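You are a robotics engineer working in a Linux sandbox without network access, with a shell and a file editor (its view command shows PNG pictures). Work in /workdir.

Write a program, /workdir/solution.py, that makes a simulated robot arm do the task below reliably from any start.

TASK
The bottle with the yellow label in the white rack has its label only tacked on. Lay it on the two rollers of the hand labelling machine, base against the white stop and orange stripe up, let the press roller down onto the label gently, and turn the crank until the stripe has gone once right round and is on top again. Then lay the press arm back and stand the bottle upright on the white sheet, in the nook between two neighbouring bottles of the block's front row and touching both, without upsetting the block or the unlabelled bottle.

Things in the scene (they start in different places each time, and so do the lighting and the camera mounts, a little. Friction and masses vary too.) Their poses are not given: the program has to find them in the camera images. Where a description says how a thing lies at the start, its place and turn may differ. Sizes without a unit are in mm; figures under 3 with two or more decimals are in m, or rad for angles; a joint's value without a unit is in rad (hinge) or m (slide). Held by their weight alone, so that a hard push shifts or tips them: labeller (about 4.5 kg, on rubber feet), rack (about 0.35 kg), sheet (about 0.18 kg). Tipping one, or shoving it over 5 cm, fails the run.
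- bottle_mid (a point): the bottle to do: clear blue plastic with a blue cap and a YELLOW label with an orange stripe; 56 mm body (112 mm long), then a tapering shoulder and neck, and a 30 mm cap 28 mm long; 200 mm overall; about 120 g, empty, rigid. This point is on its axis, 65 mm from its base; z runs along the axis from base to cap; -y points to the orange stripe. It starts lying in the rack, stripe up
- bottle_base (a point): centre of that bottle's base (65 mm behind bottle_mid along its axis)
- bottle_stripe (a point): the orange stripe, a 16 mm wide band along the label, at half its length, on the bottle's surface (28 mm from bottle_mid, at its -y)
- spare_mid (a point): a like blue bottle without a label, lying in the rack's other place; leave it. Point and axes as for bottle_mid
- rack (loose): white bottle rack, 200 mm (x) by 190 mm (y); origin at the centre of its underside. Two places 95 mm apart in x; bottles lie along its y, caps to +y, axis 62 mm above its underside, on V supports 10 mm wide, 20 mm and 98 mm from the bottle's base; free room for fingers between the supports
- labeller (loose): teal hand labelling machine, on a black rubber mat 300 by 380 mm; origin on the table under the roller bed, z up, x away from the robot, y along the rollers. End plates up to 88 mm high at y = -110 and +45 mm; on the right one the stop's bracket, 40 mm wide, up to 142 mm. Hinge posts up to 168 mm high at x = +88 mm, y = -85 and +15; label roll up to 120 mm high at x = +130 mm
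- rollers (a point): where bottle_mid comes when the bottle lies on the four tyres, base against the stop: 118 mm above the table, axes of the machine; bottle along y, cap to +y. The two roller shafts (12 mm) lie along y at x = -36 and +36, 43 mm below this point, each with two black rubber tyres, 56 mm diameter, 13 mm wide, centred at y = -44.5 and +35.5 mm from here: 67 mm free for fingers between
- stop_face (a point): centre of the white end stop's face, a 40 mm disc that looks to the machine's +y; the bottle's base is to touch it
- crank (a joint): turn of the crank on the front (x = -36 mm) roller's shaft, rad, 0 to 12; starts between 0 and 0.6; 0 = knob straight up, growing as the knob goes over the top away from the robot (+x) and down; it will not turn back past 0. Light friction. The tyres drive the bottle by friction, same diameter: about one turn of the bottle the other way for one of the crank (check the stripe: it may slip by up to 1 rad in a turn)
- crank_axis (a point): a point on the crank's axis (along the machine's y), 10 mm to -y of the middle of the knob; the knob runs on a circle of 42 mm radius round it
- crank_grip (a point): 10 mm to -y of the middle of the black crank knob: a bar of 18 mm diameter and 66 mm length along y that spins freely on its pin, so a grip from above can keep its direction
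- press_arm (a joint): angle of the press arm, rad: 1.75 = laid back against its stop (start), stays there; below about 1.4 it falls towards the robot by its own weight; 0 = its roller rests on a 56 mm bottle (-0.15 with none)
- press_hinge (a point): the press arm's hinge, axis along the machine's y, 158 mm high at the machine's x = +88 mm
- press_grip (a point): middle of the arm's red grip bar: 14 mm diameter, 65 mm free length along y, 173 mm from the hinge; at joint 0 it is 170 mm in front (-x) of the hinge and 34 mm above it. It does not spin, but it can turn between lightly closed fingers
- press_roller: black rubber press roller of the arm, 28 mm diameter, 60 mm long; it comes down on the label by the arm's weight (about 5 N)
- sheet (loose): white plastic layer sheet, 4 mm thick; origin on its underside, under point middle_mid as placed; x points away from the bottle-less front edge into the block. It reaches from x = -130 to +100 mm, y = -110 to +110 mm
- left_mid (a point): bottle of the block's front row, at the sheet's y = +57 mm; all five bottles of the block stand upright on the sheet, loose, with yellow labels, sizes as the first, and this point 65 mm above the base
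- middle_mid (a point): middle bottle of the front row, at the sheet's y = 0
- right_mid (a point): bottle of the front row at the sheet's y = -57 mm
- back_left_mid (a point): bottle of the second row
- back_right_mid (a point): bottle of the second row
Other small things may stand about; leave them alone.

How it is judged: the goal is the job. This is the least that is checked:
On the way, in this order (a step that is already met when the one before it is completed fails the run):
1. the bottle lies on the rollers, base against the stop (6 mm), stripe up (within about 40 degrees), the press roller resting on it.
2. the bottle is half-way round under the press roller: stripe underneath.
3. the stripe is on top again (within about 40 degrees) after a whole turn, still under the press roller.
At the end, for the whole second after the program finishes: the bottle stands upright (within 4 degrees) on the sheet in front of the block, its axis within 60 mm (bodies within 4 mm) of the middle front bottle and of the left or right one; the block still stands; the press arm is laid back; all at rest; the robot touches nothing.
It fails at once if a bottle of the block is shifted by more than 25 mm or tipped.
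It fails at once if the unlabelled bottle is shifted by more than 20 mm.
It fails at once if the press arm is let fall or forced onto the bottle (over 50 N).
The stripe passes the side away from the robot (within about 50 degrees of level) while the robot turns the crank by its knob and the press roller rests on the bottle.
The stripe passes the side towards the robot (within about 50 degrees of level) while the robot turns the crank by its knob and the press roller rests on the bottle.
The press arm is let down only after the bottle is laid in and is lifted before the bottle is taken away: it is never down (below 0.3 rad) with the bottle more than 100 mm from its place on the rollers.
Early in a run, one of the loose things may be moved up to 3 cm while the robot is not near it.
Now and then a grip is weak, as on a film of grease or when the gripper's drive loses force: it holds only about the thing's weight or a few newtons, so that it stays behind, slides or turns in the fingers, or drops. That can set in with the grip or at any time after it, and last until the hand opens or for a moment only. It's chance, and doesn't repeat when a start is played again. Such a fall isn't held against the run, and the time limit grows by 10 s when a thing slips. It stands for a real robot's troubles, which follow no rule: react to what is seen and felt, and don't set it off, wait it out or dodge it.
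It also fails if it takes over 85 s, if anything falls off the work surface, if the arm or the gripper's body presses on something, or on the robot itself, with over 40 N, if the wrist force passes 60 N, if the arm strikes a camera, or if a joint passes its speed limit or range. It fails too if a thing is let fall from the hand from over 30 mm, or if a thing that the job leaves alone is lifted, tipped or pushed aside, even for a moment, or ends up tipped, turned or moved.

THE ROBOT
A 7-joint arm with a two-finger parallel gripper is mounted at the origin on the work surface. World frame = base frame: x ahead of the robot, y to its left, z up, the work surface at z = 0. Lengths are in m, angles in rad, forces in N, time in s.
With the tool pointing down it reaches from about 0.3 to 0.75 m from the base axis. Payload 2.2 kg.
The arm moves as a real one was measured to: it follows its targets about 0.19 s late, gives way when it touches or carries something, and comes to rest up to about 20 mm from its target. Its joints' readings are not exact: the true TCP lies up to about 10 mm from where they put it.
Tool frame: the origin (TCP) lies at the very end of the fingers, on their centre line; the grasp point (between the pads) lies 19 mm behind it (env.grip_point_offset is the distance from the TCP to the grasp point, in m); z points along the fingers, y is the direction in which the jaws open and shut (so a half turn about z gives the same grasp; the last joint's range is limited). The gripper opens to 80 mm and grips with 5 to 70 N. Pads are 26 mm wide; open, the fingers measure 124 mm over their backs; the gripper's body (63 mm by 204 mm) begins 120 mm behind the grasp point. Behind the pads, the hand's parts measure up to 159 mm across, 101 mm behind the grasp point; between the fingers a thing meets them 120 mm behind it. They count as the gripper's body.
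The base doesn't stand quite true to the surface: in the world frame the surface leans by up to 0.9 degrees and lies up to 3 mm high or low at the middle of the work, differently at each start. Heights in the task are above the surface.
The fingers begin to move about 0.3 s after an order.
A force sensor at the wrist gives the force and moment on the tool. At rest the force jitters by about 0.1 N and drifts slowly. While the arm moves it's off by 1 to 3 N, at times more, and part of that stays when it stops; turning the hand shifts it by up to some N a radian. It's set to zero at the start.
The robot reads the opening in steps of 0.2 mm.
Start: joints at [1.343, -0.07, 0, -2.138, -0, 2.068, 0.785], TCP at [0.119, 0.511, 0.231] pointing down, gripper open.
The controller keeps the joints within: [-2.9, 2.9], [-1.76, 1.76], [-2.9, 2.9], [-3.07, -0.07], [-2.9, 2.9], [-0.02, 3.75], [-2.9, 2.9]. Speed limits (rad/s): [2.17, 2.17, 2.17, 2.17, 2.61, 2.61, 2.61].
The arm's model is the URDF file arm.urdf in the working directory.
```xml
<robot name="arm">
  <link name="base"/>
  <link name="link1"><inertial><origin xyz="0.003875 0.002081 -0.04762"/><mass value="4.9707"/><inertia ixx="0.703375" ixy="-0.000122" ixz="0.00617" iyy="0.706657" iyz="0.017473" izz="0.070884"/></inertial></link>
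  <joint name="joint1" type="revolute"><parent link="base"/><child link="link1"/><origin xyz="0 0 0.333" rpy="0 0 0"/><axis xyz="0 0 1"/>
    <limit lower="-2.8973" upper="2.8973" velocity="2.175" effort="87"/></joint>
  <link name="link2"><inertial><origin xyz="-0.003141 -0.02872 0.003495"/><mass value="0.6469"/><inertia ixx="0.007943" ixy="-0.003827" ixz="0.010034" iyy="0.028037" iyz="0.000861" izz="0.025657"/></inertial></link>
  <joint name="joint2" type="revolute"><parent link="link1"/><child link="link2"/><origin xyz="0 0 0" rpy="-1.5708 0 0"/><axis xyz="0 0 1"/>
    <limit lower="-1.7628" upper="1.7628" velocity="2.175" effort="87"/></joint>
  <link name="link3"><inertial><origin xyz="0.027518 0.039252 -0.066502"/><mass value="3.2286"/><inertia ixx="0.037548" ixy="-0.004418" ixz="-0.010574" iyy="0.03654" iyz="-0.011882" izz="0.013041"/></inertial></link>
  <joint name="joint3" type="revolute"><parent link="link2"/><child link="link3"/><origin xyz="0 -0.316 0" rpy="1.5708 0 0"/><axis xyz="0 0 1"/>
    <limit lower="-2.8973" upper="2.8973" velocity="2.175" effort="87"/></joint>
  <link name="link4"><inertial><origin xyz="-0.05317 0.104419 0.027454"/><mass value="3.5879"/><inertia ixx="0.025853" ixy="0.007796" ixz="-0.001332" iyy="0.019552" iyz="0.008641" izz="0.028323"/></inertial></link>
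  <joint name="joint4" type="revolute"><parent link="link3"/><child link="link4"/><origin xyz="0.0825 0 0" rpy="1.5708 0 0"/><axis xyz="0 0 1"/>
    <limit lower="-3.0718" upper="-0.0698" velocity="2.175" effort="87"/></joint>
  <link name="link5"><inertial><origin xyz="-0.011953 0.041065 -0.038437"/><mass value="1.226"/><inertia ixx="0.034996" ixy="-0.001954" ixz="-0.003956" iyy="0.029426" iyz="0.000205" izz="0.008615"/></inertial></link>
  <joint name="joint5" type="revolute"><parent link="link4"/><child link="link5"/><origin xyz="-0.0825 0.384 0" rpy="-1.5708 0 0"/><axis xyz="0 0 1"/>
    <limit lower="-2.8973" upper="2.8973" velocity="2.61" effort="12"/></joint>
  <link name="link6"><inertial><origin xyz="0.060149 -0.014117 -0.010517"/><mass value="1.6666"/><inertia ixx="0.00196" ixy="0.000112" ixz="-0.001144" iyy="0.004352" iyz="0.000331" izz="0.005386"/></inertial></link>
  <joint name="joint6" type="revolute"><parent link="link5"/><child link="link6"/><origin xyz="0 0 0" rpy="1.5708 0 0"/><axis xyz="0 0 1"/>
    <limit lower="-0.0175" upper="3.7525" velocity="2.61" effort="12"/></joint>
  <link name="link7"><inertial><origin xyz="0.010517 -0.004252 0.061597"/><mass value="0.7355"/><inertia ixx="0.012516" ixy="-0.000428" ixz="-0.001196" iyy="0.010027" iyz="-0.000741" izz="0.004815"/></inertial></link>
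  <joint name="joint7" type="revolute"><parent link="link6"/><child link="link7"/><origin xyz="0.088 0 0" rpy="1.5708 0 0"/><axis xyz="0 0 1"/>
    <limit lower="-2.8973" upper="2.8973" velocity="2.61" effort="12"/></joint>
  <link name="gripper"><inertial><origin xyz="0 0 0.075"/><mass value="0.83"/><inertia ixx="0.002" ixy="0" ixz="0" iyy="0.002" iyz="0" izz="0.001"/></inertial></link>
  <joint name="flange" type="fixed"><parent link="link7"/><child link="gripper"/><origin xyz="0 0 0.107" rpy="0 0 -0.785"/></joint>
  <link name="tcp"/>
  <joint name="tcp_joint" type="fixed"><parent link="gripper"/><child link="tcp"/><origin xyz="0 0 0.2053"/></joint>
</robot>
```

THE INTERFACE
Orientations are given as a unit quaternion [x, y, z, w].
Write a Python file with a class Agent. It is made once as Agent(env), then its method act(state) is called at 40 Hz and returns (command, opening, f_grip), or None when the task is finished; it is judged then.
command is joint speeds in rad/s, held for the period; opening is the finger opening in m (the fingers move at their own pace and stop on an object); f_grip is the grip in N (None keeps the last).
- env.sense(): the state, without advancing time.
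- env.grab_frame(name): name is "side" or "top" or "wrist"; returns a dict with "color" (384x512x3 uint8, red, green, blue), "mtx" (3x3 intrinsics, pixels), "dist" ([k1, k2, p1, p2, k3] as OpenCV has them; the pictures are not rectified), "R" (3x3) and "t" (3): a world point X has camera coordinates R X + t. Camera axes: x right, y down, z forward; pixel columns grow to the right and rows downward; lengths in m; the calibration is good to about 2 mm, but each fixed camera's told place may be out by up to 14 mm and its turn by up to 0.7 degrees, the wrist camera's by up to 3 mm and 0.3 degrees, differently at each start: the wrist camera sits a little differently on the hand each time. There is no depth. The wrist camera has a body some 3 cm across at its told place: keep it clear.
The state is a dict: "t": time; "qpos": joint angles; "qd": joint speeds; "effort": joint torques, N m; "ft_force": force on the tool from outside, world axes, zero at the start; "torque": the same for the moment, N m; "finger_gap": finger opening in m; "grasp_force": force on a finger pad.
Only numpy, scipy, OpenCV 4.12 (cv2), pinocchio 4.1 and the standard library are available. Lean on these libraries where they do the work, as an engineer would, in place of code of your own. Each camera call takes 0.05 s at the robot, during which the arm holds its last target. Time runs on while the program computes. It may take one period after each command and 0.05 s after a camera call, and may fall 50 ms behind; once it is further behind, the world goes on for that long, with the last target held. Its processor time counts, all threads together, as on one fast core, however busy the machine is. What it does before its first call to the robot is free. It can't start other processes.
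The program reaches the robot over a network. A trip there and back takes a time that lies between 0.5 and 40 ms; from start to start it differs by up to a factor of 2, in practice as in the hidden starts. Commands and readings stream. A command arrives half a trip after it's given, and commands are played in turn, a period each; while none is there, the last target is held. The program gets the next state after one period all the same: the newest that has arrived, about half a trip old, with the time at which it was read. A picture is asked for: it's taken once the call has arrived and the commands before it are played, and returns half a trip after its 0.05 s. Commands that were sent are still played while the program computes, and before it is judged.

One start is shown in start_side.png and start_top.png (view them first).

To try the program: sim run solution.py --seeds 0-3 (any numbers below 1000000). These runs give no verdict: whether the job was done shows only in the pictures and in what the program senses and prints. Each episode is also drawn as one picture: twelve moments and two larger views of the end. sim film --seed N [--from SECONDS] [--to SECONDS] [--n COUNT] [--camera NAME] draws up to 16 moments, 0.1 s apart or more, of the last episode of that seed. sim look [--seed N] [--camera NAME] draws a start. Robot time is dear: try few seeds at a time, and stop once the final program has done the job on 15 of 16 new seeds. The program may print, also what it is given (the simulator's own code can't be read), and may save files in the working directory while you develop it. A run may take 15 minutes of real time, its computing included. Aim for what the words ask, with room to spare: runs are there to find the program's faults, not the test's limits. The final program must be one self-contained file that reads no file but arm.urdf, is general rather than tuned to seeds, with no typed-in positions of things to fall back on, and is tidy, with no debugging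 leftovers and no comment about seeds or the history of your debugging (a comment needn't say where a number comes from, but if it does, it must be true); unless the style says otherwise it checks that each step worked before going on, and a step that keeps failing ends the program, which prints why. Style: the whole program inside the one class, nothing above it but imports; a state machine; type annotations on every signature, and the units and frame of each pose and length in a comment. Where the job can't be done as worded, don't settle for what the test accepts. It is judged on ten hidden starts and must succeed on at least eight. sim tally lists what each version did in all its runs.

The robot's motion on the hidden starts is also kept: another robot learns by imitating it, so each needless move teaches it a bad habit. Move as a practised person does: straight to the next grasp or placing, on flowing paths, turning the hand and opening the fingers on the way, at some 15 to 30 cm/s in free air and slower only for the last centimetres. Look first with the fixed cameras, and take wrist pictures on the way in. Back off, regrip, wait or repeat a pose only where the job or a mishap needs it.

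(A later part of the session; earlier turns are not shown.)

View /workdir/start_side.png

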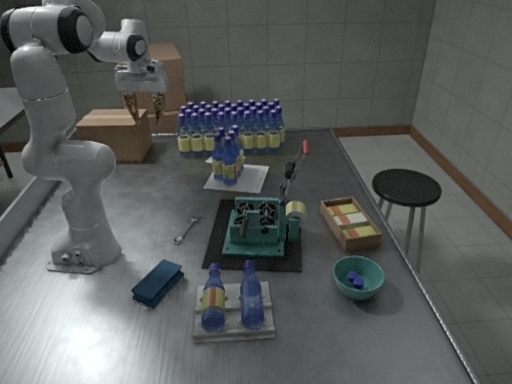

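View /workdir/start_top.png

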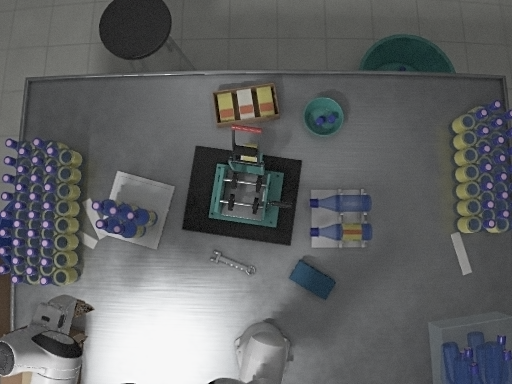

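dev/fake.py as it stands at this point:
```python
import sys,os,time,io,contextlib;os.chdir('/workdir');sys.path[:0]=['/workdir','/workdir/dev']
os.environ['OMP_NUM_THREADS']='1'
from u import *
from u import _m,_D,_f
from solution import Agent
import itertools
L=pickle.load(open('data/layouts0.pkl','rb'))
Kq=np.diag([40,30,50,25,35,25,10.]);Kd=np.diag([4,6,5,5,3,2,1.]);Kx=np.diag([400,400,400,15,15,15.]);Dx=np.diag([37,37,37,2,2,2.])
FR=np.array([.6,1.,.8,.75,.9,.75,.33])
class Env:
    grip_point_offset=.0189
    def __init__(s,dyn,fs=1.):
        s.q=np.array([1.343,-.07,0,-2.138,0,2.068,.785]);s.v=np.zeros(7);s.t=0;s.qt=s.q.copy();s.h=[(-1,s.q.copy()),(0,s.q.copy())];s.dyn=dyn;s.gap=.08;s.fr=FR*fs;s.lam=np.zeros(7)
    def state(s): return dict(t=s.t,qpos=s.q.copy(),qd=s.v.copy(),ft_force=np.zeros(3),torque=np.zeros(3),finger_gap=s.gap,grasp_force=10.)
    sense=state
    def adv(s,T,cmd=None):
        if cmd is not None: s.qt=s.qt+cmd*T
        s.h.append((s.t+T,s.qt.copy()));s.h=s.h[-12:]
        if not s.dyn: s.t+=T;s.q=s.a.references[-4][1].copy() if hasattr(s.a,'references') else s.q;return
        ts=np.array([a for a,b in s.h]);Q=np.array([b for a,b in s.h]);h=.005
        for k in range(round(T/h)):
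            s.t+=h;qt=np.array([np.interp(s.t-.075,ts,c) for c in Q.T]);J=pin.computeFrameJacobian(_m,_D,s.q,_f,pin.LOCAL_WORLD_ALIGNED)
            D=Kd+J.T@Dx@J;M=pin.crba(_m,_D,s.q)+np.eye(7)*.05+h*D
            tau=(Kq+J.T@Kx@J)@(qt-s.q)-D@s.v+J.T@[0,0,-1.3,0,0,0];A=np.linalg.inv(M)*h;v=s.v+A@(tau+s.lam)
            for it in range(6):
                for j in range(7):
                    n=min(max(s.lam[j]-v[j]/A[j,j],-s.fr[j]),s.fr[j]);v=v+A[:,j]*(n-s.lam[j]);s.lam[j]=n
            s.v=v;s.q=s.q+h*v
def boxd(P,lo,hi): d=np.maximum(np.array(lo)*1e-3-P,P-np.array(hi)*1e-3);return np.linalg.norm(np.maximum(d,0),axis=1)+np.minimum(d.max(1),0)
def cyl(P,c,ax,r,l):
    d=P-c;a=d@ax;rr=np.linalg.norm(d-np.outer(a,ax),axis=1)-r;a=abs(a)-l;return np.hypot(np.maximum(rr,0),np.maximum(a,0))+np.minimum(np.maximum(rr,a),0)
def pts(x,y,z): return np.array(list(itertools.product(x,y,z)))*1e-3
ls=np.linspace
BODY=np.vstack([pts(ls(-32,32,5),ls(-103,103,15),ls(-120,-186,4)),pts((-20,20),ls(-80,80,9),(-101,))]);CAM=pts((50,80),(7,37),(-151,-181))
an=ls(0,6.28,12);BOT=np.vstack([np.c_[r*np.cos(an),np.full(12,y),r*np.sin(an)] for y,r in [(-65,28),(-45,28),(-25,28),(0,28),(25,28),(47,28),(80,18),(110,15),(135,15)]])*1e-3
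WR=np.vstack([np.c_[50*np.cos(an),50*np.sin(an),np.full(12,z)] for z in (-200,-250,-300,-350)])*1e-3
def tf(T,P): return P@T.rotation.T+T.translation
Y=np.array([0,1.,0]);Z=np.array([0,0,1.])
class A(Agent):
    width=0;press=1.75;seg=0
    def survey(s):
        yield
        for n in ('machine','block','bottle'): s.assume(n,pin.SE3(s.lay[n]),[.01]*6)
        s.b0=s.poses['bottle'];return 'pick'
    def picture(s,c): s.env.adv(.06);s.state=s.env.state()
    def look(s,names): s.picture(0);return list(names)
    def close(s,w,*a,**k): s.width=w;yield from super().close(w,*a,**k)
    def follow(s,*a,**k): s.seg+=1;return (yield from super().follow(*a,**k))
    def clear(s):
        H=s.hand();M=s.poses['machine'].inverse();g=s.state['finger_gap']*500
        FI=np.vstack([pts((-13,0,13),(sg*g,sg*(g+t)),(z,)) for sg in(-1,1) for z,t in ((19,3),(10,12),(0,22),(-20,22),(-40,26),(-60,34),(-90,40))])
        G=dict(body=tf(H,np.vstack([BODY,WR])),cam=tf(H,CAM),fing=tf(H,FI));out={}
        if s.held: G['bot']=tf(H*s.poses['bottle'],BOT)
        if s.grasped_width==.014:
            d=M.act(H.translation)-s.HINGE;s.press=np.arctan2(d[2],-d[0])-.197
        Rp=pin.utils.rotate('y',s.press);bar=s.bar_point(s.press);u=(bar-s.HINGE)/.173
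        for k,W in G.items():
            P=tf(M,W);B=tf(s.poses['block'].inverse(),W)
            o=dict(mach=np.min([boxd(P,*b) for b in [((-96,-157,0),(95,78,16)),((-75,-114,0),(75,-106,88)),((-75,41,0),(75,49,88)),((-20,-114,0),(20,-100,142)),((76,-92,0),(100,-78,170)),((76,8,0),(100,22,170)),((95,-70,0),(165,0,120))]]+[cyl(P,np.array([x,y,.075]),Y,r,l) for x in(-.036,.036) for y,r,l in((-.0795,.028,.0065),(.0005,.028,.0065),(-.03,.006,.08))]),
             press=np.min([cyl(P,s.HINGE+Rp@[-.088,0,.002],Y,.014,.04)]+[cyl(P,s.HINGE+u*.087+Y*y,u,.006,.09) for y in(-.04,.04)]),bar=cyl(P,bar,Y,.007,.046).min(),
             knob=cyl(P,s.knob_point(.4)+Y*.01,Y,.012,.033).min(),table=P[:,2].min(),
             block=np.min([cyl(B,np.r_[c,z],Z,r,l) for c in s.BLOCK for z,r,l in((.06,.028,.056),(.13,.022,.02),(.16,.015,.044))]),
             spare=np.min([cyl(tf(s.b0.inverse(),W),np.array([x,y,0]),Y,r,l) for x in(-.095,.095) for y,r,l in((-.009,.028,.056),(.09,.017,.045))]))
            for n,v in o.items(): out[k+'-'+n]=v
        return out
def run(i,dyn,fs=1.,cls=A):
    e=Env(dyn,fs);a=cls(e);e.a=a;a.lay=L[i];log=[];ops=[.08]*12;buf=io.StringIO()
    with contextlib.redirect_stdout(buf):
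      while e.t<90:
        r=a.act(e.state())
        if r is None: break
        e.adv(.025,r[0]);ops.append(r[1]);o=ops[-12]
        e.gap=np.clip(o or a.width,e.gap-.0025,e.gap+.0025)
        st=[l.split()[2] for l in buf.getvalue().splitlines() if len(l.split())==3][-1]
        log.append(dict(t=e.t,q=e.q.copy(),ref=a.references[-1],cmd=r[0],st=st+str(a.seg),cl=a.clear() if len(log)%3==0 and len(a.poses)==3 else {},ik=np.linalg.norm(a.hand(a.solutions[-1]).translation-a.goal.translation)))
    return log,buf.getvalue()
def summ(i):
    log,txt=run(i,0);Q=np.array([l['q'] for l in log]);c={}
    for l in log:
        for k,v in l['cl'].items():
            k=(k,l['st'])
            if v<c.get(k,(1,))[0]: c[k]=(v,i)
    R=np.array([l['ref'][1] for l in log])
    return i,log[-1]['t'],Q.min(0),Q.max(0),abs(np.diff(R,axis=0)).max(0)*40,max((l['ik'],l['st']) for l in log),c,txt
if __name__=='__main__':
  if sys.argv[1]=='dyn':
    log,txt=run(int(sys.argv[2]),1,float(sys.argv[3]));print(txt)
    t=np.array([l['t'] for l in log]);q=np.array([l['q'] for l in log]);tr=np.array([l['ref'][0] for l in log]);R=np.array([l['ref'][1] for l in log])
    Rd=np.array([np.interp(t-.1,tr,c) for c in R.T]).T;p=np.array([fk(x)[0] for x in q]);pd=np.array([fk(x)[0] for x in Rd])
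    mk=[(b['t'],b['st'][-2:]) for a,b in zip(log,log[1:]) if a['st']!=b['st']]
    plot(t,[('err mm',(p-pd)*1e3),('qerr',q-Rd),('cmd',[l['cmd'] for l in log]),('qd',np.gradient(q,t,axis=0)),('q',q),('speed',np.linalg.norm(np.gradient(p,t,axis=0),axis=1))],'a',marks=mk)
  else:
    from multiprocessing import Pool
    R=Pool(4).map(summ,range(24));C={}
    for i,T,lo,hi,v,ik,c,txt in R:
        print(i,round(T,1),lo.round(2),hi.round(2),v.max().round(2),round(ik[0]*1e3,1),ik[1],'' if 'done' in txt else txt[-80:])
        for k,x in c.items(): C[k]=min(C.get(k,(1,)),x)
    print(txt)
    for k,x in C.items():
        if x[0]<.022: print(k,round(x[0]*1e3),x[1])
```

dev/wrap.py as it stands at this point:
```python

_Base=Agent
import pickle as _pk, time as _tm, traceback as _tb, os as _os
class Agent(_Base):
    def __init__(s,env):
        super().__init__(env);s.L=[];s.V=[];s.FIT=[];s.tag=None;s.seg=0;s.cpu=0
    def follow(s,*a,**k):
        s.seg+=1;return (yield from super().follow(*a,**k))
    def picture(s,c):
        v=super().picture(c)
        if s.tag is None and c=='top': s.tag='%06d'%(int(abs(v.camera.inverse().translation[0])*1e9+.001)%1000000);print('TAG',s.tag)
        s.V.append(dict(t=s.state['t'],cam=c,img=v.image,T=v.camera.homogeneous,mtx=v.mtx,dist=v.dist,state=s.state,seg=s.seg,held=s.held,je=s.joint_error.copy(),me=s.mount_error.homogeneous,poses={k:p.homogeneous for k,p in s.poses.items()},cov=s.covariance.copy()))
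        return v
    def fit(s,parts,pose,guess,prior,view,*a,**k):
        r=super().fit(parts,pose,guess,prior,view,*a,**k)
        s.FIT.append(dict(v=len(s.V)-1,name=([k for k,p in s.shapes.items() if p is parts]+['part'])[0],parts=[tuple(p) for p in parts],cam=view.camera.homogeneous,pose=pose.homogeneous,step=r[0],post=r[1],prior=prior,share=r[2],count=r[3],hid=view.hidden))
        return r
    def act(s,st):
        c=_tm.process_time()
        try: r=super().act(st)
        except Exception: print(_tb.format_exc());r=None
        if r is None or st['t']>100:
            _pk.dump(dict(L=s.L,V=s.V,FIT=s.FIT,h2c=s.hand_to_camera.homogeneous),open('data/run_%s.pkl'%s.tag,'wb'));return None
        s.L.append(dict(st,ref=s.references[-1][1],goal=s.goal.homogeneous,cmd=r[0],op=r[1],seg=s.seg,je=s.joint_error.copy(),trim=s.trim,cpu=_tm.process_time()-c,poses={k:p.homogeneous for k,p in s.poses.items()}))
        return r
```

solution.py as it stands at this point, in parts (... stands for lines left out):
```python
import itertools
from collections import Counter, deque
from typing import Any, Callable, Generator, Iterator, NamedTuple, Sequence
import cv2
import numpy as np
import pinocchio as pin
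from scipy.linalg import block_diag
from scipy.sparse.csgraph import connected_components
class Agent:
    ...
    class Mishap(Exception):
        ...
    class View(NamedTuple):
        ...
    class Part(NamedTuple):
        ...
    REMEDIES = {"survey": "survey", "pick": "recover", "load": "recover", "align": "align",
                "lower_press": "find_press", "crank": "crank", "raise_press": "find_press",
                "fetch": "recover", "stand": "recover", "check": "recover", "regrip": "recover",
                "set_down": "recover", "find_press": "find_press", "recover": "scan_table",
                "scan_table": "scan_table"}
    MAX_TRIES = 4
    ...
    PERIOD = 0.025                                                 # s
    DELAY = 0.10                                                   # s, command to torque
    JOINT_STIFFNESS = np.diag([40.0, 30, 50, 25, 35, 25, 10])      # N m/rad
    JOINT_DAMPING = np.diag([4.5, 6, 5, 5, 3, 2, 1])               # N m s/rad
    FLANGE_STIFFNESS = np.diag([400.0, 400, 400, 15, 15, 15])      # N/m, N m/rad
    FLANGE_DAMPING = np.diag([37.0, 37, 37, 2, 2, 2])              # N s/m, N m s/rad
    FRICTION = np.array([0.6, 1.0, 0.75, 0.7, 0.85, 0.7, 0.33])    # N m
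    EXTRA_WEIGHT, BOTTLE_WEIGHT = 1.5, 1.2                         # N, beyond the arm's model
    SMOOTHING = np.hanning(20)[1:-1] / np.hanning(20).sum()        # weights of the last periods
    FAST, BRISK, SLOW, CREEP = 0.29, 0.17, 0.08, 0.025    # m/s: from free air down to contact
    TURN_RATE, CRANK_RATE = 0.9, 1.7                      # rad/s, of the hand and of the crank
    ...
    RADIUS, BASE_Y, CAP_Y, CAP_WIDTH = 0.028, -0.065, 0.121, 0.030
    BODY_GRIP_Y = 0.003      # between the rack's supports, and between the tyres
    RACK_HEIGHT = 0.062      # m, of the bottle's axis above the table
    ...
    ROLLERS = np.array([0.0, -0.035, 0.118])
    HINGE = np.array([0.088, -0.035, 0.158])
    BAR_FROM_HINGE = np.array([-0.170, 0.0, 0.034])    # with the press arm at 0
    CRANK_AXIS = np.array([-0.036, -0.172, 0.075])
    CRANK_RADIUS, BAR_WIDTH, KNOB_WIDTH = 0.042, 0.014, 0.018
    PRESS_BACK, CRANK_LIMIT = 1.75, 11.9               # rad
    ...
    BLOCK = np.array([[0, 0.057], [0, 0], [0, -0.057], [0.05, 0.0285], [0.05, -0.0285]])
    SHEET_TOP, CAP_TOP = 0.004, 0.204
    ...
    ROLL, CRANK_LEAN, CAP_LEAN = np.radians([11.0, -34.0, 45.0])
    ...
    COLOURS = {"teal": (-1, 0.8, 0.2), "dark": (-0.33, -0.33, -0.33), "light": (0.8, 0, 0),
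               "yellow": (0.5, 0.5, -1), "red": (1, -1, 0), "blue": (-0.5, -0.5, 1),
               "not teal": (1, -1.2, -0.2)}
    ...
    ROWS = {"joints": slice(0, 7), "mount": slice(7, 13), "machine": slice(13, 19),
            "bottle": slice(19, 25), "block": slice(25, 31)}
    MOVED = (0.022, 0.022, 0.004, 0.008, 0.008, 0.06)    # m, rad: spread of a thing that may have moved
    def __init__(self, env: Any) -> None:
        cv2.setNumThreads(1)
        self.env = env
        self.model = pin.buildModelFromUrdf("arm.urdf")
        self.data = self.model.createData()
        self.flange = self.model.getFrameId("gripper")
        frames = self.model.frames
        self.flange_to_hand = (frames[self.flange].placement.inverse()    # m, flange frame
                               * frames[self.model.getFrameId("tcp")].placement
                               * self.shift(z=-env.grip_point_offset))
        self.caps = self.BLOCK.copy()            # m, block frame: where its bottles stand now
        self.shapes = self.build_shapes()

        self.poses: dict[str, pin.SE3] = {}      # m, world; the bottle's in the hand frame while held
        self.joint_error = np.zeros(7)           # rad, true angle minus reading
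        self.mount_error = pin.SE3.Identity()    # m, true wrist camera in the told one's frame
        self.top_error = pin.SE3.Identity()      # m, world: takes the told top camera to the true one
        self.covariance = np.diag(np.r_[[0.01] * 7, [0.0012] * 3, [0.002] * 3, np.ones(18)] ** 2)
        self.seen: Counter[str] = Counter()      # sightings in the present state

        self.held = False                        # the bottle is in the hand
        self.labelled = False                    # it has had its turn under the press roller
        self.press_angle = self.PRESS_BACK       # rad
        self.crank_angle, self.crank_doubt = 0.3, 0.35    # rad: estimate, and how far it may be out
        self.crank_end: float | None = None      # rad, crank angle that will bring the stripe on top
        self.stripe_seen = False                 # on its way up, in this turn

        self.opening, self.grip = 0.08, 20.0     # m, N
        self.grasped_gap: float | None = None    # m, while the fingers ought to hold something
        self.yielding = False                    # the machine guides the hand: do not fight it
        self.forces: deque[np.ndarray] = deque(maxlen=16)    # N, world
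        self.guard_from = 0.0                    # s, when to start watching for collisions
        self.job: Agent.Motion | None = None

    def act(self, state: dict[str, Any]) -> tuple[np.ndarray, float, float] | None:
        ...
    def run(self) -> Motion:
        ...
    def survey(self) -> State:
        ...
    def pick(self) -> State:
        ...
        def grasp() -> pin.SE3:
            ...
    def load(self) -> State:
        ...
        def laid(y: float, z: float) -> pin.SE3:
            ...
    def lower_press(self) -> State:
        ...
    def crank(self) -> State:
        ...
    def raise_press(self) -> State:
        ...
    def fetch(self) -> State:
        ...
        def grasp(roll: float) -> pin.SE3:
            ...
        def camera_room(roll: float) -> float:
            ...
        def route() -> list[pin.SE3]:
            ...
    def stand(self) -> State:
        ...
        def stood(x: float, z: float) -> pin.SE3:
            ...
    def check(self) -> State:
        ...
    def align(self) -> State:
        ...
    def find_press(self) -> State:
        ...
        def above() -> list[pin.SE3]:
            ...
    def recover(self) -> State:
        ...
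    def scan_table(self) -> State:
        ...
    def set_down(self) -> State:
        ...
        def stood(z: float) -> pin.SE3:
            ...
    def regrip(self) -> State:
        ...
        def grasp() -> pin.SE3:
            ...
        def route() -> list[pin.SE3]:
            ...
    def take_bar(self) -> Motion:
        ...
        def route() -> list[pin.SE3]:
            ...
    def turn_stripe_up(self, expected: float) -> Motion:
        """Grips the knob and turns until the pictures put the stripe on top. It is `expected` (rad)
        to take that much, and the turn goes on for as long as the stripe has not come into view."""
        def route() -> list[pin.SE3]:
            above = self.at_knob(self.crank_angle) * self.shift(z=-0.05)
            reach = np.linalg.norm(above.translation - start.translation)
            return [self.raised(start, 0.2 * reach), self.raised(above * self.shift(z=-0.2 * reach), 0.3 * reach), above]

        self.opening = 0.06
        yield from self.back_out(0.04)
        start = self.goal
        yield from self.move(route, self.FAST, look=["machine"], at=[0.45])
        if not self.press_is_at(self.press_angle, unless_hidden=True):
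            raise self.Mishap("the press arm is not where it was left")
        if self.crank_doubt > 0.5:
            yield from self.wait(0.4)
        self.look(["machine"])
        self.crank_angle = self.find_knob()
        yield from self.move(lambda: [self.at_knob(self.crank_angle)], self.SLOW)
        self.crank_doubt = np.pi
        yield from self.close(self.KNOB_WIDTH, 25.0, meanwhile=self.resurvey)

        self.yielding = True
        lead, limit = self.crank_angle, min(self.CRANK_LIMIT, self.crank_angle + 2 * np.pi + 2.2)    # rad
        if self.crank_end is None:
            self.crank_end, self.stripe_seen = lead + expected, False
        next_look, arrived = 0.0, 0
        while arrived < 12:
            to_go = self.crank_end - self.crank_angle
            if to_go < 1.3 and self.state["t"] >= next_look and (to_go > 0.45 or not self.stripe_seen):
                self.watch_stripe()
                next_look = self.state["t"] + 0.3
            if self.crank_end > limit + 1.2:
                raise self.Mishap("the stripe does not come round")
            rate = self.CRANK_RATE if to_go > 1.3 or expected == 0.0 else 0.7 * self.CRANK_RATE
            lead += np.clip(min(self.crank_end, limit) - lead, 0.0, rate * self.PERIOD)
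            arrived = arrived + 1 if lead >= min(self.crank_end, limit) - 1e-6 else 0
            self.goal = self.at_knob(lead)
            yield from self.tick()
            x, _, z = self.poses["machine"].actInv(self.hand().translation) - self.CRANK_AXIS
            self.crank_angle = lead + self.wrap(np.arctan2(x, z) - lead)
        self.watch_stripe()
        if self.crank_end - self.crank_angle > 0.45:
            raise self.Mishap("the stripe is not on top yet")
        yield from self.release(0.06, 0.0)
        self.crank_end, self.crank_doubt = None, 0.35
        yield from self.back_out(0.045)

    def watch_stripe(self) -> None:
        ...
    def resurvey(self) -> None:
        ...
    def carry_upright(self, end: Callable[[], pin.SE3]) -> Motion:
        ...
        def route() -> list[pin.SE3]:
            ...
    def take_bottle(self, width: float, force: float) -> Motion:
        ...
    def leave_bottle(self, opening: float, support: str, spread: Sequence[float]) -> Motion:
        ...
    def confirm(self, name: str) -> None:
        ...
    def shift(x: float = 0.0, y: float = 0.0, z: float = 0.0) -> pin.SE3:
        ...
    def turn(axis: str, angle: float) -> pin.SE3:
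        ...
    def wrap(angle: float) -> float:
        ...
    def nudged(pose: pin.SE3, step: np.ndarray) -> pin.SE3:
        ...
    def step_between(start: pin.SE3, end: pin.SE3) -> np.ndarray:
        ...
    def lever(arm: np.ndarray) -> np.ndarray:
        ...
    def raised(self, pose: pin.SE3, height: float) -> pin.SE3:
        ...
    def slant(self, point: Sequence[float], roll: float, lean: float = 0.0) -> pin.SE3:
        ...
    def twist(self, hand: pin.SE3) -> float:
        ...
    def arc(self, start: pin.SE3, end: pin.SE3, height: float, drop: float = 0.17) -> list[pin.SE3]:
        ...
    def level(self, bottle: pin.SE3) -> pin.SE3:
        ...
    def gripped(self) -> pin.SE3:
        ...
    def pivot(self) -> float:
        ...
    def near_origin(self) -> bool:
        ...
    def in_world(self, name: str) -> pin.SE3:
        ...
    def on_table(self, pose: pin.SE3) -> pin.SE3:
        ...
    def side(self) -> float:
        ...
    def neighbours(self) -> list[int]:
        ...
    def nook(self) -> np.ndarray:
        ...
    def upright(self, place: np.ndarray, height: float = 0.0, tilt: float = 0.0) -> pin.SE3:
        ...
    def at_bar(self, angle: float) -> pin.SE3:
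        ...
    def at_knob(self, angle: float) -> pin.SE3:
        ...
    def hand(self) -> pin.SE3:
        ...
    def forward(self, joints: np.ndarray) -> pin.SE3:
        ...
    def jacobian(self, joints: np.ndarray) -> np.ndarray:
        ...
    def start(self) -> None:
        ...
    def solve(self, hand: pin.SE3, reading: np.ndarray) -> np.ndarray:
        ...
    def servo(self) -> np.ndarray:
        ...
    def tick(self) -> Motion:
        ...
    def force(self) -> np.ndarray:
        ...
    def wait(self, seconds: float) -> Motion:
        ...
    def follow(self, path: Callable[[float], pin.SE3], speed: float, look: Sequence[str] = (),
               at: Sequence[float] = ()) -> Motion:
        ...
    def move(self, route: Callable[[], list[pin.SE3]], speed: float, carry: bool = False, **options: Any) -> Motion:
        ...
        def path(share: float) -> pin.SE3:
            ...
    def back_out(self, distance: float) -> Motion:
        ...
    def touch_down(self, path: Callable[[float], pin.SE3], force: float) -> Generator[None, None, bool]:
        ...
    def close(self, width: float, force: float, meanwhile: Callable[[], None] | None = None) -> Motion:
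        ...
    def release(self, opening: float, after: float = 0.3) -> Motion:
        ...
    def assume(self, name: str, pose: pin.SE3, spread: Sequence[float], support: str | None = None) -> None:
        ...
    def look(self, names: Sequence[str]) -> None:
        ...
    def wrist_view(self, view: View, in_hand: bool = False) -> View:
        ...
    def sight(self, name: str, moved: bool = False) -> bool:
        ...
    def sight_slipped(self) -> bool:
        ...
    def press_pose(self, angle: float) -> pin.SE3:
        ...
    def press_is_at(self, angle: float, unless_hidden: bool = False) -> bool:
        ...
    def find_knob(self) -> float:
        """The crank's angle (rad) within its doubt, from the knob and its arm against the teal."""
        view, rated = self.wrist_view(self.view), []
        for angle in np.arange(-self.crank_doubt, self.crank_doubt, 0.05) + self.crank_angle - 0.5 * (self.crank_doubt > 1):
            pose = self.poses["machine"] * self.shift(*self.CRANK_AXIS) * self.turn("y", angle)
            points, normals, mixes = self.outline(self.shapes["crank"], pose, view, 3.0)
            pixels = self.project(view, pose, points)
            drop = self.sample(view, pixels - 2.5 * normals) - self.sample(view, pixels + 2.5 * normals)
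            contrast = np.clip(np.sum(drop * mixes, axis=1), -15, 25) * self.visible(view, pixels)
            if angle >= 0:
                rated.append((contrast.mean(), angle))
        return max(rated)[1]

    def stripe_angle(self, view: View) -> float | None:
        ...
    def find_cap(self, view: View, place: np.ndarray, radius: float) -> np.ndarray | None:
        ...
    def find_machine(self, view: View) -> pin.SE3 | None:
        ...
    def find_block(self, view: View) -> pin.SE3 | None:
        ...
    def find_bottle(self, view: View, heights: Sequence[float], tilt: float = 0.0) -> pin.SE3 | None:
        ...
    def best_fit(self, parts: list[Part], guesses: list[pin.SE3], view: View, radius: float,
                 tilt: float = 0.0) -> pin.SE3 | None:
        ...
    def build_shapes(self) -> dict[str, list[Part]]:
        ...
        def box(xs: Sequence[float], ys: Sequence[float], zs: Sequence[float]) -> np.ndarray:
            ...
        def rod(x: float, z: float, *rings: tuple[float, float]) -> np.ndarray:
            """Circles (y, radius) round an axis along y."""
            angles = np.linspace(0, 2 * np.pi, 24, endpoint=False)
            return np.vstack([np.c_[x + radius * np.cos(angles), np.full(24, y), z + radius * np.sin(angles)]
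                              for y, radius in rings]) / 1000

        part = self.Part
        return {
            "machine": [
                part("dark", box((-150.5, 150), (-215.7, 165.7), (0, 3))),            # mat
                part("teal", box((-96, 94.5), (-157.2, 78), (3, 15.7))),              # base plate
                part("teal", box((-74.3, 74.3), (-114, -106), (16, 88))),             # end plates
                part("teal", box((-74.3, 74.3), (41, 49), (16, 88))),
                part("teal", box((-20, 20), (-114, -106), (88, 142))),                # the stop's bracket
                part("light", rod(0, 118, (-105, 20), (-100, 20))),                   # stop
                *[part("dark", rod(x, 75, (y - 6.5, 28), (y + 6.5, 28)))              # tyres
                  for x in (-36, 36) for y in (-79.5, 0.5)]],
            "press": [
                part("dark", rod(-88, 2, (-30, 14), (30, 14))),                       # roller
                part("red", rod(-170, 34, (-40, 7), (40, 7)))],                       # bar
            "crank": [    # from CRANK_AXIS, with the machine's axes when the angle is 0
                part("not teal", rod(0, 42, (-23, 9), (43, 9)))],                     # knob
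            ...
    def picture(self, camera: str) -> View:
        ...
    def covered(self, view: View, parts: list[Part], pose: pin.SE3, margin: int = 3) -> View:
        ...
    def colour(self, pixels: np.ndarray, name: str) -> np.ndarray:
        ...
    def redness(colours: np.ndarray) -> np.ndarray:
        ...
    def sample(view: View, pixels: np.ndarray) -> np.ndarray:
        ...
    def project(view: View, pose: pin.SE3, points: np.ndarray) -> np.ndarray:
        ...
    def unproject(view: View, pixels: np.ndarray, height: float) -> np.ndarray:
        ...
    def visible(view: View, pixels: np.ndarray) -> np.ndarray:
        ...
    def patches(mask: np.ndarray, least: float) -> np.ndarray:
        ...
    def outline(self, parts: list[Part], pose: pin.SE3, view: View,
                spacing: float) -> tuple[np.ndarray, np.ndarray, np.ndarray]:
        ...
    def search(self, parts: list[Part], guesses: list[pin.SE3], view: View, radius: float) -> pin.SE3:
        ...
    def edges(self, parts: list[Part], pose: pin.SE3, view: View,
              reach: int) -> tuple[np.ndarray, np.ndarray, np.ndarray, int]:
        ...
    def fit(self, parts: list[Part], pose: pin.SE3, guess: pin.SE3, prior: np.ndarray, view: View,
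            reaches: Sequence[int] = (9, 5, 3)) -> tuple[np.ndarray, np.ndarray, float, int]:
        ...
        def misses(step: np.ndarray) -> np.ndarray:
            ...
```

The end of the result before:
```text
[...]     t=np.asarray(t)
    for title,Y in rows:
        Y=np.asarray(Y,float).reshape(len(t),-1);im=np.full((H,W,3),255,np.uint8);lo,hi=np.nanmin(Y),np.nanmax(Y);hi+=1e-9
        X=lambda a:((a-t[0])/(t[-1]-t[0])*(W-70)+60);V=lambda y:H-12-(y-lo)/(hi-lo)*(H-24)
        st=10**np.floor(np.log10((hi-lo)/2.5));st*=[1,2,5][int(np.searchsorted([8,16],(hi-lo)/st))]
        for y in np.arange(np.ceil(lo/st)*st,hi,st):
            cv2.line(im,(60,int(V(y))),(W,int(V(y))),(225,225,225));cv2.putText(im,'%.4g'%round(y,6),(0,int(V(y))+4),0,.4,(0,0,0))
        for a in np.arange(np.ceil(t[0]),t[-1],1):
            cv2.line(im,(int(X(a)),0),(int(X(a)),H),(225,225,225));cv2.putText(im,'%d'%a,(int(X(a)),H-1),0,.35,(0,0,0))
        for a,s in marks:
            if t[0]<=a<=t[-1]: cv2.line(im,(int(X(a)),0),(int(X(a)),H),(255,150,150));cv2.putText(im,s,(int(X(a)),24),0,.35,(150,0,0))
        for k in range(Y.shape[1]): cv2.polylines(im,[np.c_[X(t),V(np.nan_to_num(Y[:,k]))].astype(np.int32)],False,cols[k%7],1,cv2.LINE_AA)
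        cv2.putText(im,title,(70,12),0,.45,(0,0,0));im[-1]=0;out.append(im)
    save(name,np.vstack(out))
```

```bash
cd /workdir && python3 - <<'P'
s=open('solution.py').read()
def rep(a,b,n=1):
    global s
    assert s.count(a)==n,(a,s.count(a));s=s.replace(a,b)
rep('''                part("not teal", rod(0, 42, (-23, 9), (43, 9)))],                     # knob''','''                part("not teal", box((-6, 6), (47, 52), (0, 47))),                    # arm
                part("not teal", rod(0, 42, (-23, 9), (43, 9)))],                     # knob''')
rep('''np.arange(-self.crank_doubt, self.crank_doubt, 0.05) + self.crank_angle - 0.5 * (self.crank_doubt > 1):''','''self.crank_angle + np.arange(-self.crank_doubt, 0.4, 0.05):''')
rep('rated.append((contrast.mean(), angle))','rated.append((contrast.sum(), angle))')
rep('''self.crank_angle, self.crank_doubt = 0.3, 0.35    # rad: estimate, and how far it may be out''','''self.crank_angle, self.crank_doubt = 0.3, 0.3     # rad: estimate, and how far it may lag that''')
rep('self.crank_doubt = np.pi','self.crank_doubt = 1.8')
rep('self.crank_end, self.crank_doubt = None, 0.35','self.crank_end, self.crank_doubt = None, 0.3')
open('solution.py','w').write(s)
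s=open('dev/fake.py').read()
a=s.index('class A(Agent):');b=s.index('    def clear(s):')
s=s[:a]+'''class A(Agent):
    width=0;press=1.75;seg=0;view=None
    def survey(s):
        yield
        for n in ('machine','block','bottle'): s.assume(n,pin.SE3(s.lay[n]),[.01]*6)
        s.b0=s.poses['bottle'];return 'pick'
    def picture(s,c): s.env.adv(.06);s.state=s.env.state()
    def look(s,names): s.picture(0);s.seen.update(names)
    def close(s,w,*a,**k): s.width=w-.0027;yield from super().close(w,*a,**k)
    def follow(s,*a,**k): s.seg+=1;return (yield from super().follow(*a,**k))
    def wrist_view(s,*a): return None
    def stripe_angle(s,v): return 0. if s.crank_end is None else 2*np.pi+.3-s.crank_angle
    def press_is_at(s,*a,**k): return True
    def find_knob(s): return .3
    def resurvey(s): s.picture(0)
    def find_cap(s,v,p,r): return p+0
    def leave_bottle(s,o,sup,sp):
        yield from super().leave_bottle(o,sup,sp)
        s.poses['bottle']=s.poses['machine']*s.shift(*s.ROLLERS) if sup=='machine' else s.upright(s.nook())
    def touch_down(s,path,f):
        yield from s.follow(lambda x:path(x*.35),s.CREEP);return True
'''+s[b:]
rep("if s.grasped_width==.014:","if s.grasped_gap and s.grasped_gap<.013:")
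rep("bar=s.bar_point(s.press)","bar=s.HINGE+Rp@s.BAR_FROM_HINGE")
rep("s.knob_point(.4)+Y*.01","s.CRANK_AXIS+pin.utils.rotate('y',float(s.crank_angle))@[0,.01,.042]")
rep("ref=a.references[-1],","ref=a.references[-1],H=a.hand().homogeneous,")
rep("a.hand(a.solutions[-1]).translation","(a.forward(a.solutions[-1])*a.flange_to_hand).translation")
rep("    sense=state\n","""    sense=state
    def grab_frame(s,n):
        T=(s.a.hand()*pin.SE3(pickle.load(open('data/h2c.pkl','rb')))).inverse();return dict(R=T.rotation,t=T.translation)
""")
rep("s.q=s.a.references[-4][1].copy()","s.q=s.a.references[-5][1].copy()")
rep("_f,pin.LOCAL","_m.getFrameId('gripper'),pin.LOCAL")
open('dev/fake.py','w').write(s)
import pickle
pickle.dump(pickle.load(open('data/r0.pkl','rb'))['h2c'],open('data/h2c.pkl','wb'))
s=open('dev/wrap.py').read()
rep("held=s.held,","held=s.held,press=s.press_angle,crank=s.crank_angle,")
rep("trim=s.trim,","trim=s.trim,held=s.held,crank=s.crank_angle,crank_end=s.crank_end,lag=s.lag,")
open('dev/wrap.py','w').write(s)
P
cp data/r0.pkl data/v1_r0.pkl; python3 dev/fake.py kin 2>&1 | tail -120
```

```text
0 46.1 [-0.84 -0.74 -0.03 -2.72 -0.59  1.37 -1.98] [ 1.34  0.46  0.04 -1.55  0.83  2.7   0.79] 1.75 4.4 find_press21 
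1 45.1 [-0.55 -0.59 -0.02 -2.76 -0.59  1.32 -1.82] [ 1.34  0.68  0.06 -1.24  0.7   2.71  0.79] 1.76 4.0 find_press21 
2 45.7 [-0.79 -0.68 -0.03 -2.6  -0.59  1.32 -1.7 ] [ 1.34  0.59  0.05 -1.35  0.8   2.68  0.82] 1.7 4.6 find_press21 
3 44.8 [-0.69 -0.65 -0.03 -2.58 -0.68  1.15 -1.79] [ 1.34  0.76  0.05 -1.06  0.67  2.66  0.79] 1.36 2.8 find_press21 
4 44.8 [-0.65 -0.8  -0.03 -2.77 -0.55  1.48 -1.69] [ 1.34  0.53  0.04 -1.5   0.96  2.87  0.83] 1.85 13.5 find_press21 
5 44.5 [-0.64 -0.64 -0.03 -2.69 -0.51  1.29 -1.79] [ 1.34  0.74  0.06 -1.14  0.68  2.78  0.82] 1.72 3.1 find_press21 
6 44.4 [-0.61 -0.66 -0.03 -2.79 -0.57  1.33 -1.85] [ 1.34  0.47  0.04 -1.57  0.72  2.71  0.79] 1.83 7.8 find_press21 
7 45.9 [-0.75 -0.66 -0.04 -2.58 -0.57  1.29 -1.71] [ 1.34  0.62  0.05 -1.3   0.8   2.66  0.8 ] 1.76 9.5 find_press21 
8 45.6 [-0.63 -0.6  -0.02 -2.77 -0.58  1.47 -1.76] [ 1.34  0.58  0.05 -1.75  0.86  2.71  0.79] 1.78 4.9 find_press21 
9 45.0 [-0.57 -0.56 -0.03 -2.56 -0.67  1.33 -1.7 ] [ 1.34  0.61  0.05 -1.32  0.78  2.66  0.79] 1.36 2.8 find_press21 
10 45.0 [-0.74 -0.68 -0.03 -2.67 -0.6   1.4  -2.06] [ 1.34  0.49  0.04 -1.54  0.83  2.69  0.78] 1.67 1.5 find_press21 
11 44.7 [-0.83 -0.78 -0.02 -2.74 -0.58  1.24 -1.99] [ 1.34  0.64  0.05 -1.3   0.68  2.7   0.79] 1.78 5.8 find_press21 
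12 44.3 [-0.59 -0.59 -0.03 -2.7  -0.56  1.45 -1.72] [ 1.34  0.48  0.05 -1.6   0.8   2.69  0.79] 1.84 10.9 find_press21 
13 44.6 [-0.62 -0.7  -0.04 -2.66 -0.58  1.18 -1.75] [ 1.34  0.73  0.06 -1.1   0.69  2.78  0.79] 1.69 5.0 find_press21 
14 45.2 [-0.81 -0.71 -0.02 -2.61 -0.77  0.86 -1.92] [ 1.34  1.05  0.04 -0.6   0.6   2.65  0.79] 1.7 29.5 regrip29 
15 44.7 [-0.55 -0.57 -0.03 -2.66 -0.55  1.35 -1.73] [ 1.34  0.6   0.05 -1.39  0.75  2.68  0.79] 1.84 12.6 find_press21 
16 45.5 [-0.76 -0.67 -0.03 -2.62 -0.61  1.34 -1.7 ] [ 1.34  0.59  0.05 -1.41  0.79  2.68  0.79] 1.64 1.4 find_press21 
17 45.2 [-0.65 -0.62 -0.02 -2.73 -0.63  1.46 -1.76] [ 1.34  0.47  0.04 -1.68  0.9   2.7   0.79] 1.61 2.8 find_press21 
18 44.8 [-0.6  -0.6  -0.03 -2.71 -0.52  1.39 -1.74] [ 1.34  0.49  0.04 -1.55  0.82  2.69  0.79] 1.94 16.3 find_press21 
19 44.9 [-0.63 -0.65 -0.03 -2.64 -0.55  1.3  -1.74] [ 1.34  0.56  0.04 -1.38  0.78  2.72  0.79] 1.83 12.4 find_press21 
20 45.7 [-0.96 -0.81 -0.02 -2.83 -0.66  1.38 -2.12] [ 1.34  0.51  0.03 -1.68  0.81  2.72  0.79] 1.49 3.8 find_press21 
21 44.8 [-0.56 -0.55 -0.03 -2.61 -0.57  1.12 -1.82] [ 1.34  1.18  0.08 -0.6   0.7   2.67  0.79] 1.74 96.4 check33 
22 44.9 [-0.76 -0.73 -0.02 -2.75 -0.66  1.38 -1.89] [ 1.34  0.47  0.04 -1.59  0.78  2.71  0.79] 1.49 3.2 find_press21 
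23 44.5 [-0.56 -0.64 -0.03 -2.74 -0.52  1.4  -1.74] [ 1.34  0.52  0.05 -1.54  0.8   2.76  0.79] 1.96 16.6 find_press21 
  0.0 s  survey
  0.0 s  pick
  5.1 s  load
  9.3 s  lower_press
 15.3 s  crank
 16.6 s  crank: the hand ran into something
 16.6 s  crank
 24.0 s  raise_press
 24.7 s  raise_press: the hand ran into something
 24.7 s  find_press
 25.5 s  raise_press
 30.9 s  fetch
 32.3 s  fetch: the hand ran into something
 32.3 s  recover
 32.7 s  regrip
 36.6 s  stand
 43.7 s  check
 44.6 s  gaps to the neighbours: 0.0 and 0.0 mm
 44.6 s  done

('fing-spare', 'pick2') 7 20
('fing-spare', 'load3') 17 21
('fing-spare', 'load4') 17 20
('fing-mach', 'load5') 21 15
('bot-mach', 'load5') 10 14
('body-press', 'load6') 16 21
('fing-mach', 'load6') 6 22
('bot-mach', 'load6') -2 23
('body-press', 'load7') 16 21
('fing-mach', 'load7') 11 8
('body-press', 'lower_press8') 18 15
('fing-mach', 'lower_press8') 14 14
('fing-press', 'lower_press9') 21 23
('fing-bar', 'lower_press9') 1 23
('fing-press', 'lower_press10') 21 14
('fing-bar', 'lower_press10') -2 23
('fing-press', 'lower_press11') 21 23
('fing-bar', 'lower_press11') -3 7
('fing-press', 'lower_press12') 21 23
('fing-bar', 'lower_press12') -3 17
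('fing-press', 'crank13') 21 15
('fing-bar', 'crank13') 1 3
('fing-press', 'crank14') 21 4
('fing-bar', 'crank14') 14 8
('fing-mach', 'crank18') 5 21
('fing-knob', 'crank18') -7 6
('fing-table', 'crank18') 10 14
('fing-spare', 'crank18') 7 5
('fing-knob', 'crank19') -3 1
('fing-knob', 'raise_press20') 11 6
('fing-press', 'raise_press23') 21 23
('fing-bar', 'raise_press23') -2 3
('fing-press', 'raise_press24') 21 23
('fing-bar', 'raise_press24') -4 6
('fing-press', 'raise_press25') 21 14
('fing-bar', 'raise_press25') -2 7
('fing-press', 'raise_press26') 21 14
('fing-bar', 'raise_press26') 4 0
('fing-press', 'fetch27') 18 4
('fing-bar', 'fetch27') 15 8
('body-press', 'regrip29') 18 3
('body-bar', 'regrip29') 12 21
('body-press', 'regrip30') -11 21
('body-bar', 'regrip30') -6 7
('fing-press', 'regrip30') -7 6
('body-press', 'stand31') -11 21
('body-bar', 'stand31') -6 1
('fing-press', 'stand31') -3 1
('fing-block', 'stand31') 18 21
('bot-mach', 'stand31') -8 21
('bot-table', 'stand31') 4 4
('bot-block', 'stand31') 2 21
('fing-block', 'stand32') 6 3
('bot-table', 'stand32') 3 21
('bot-block', 'stand32') -2 8
('fing-block', 'check33') 3 21
```

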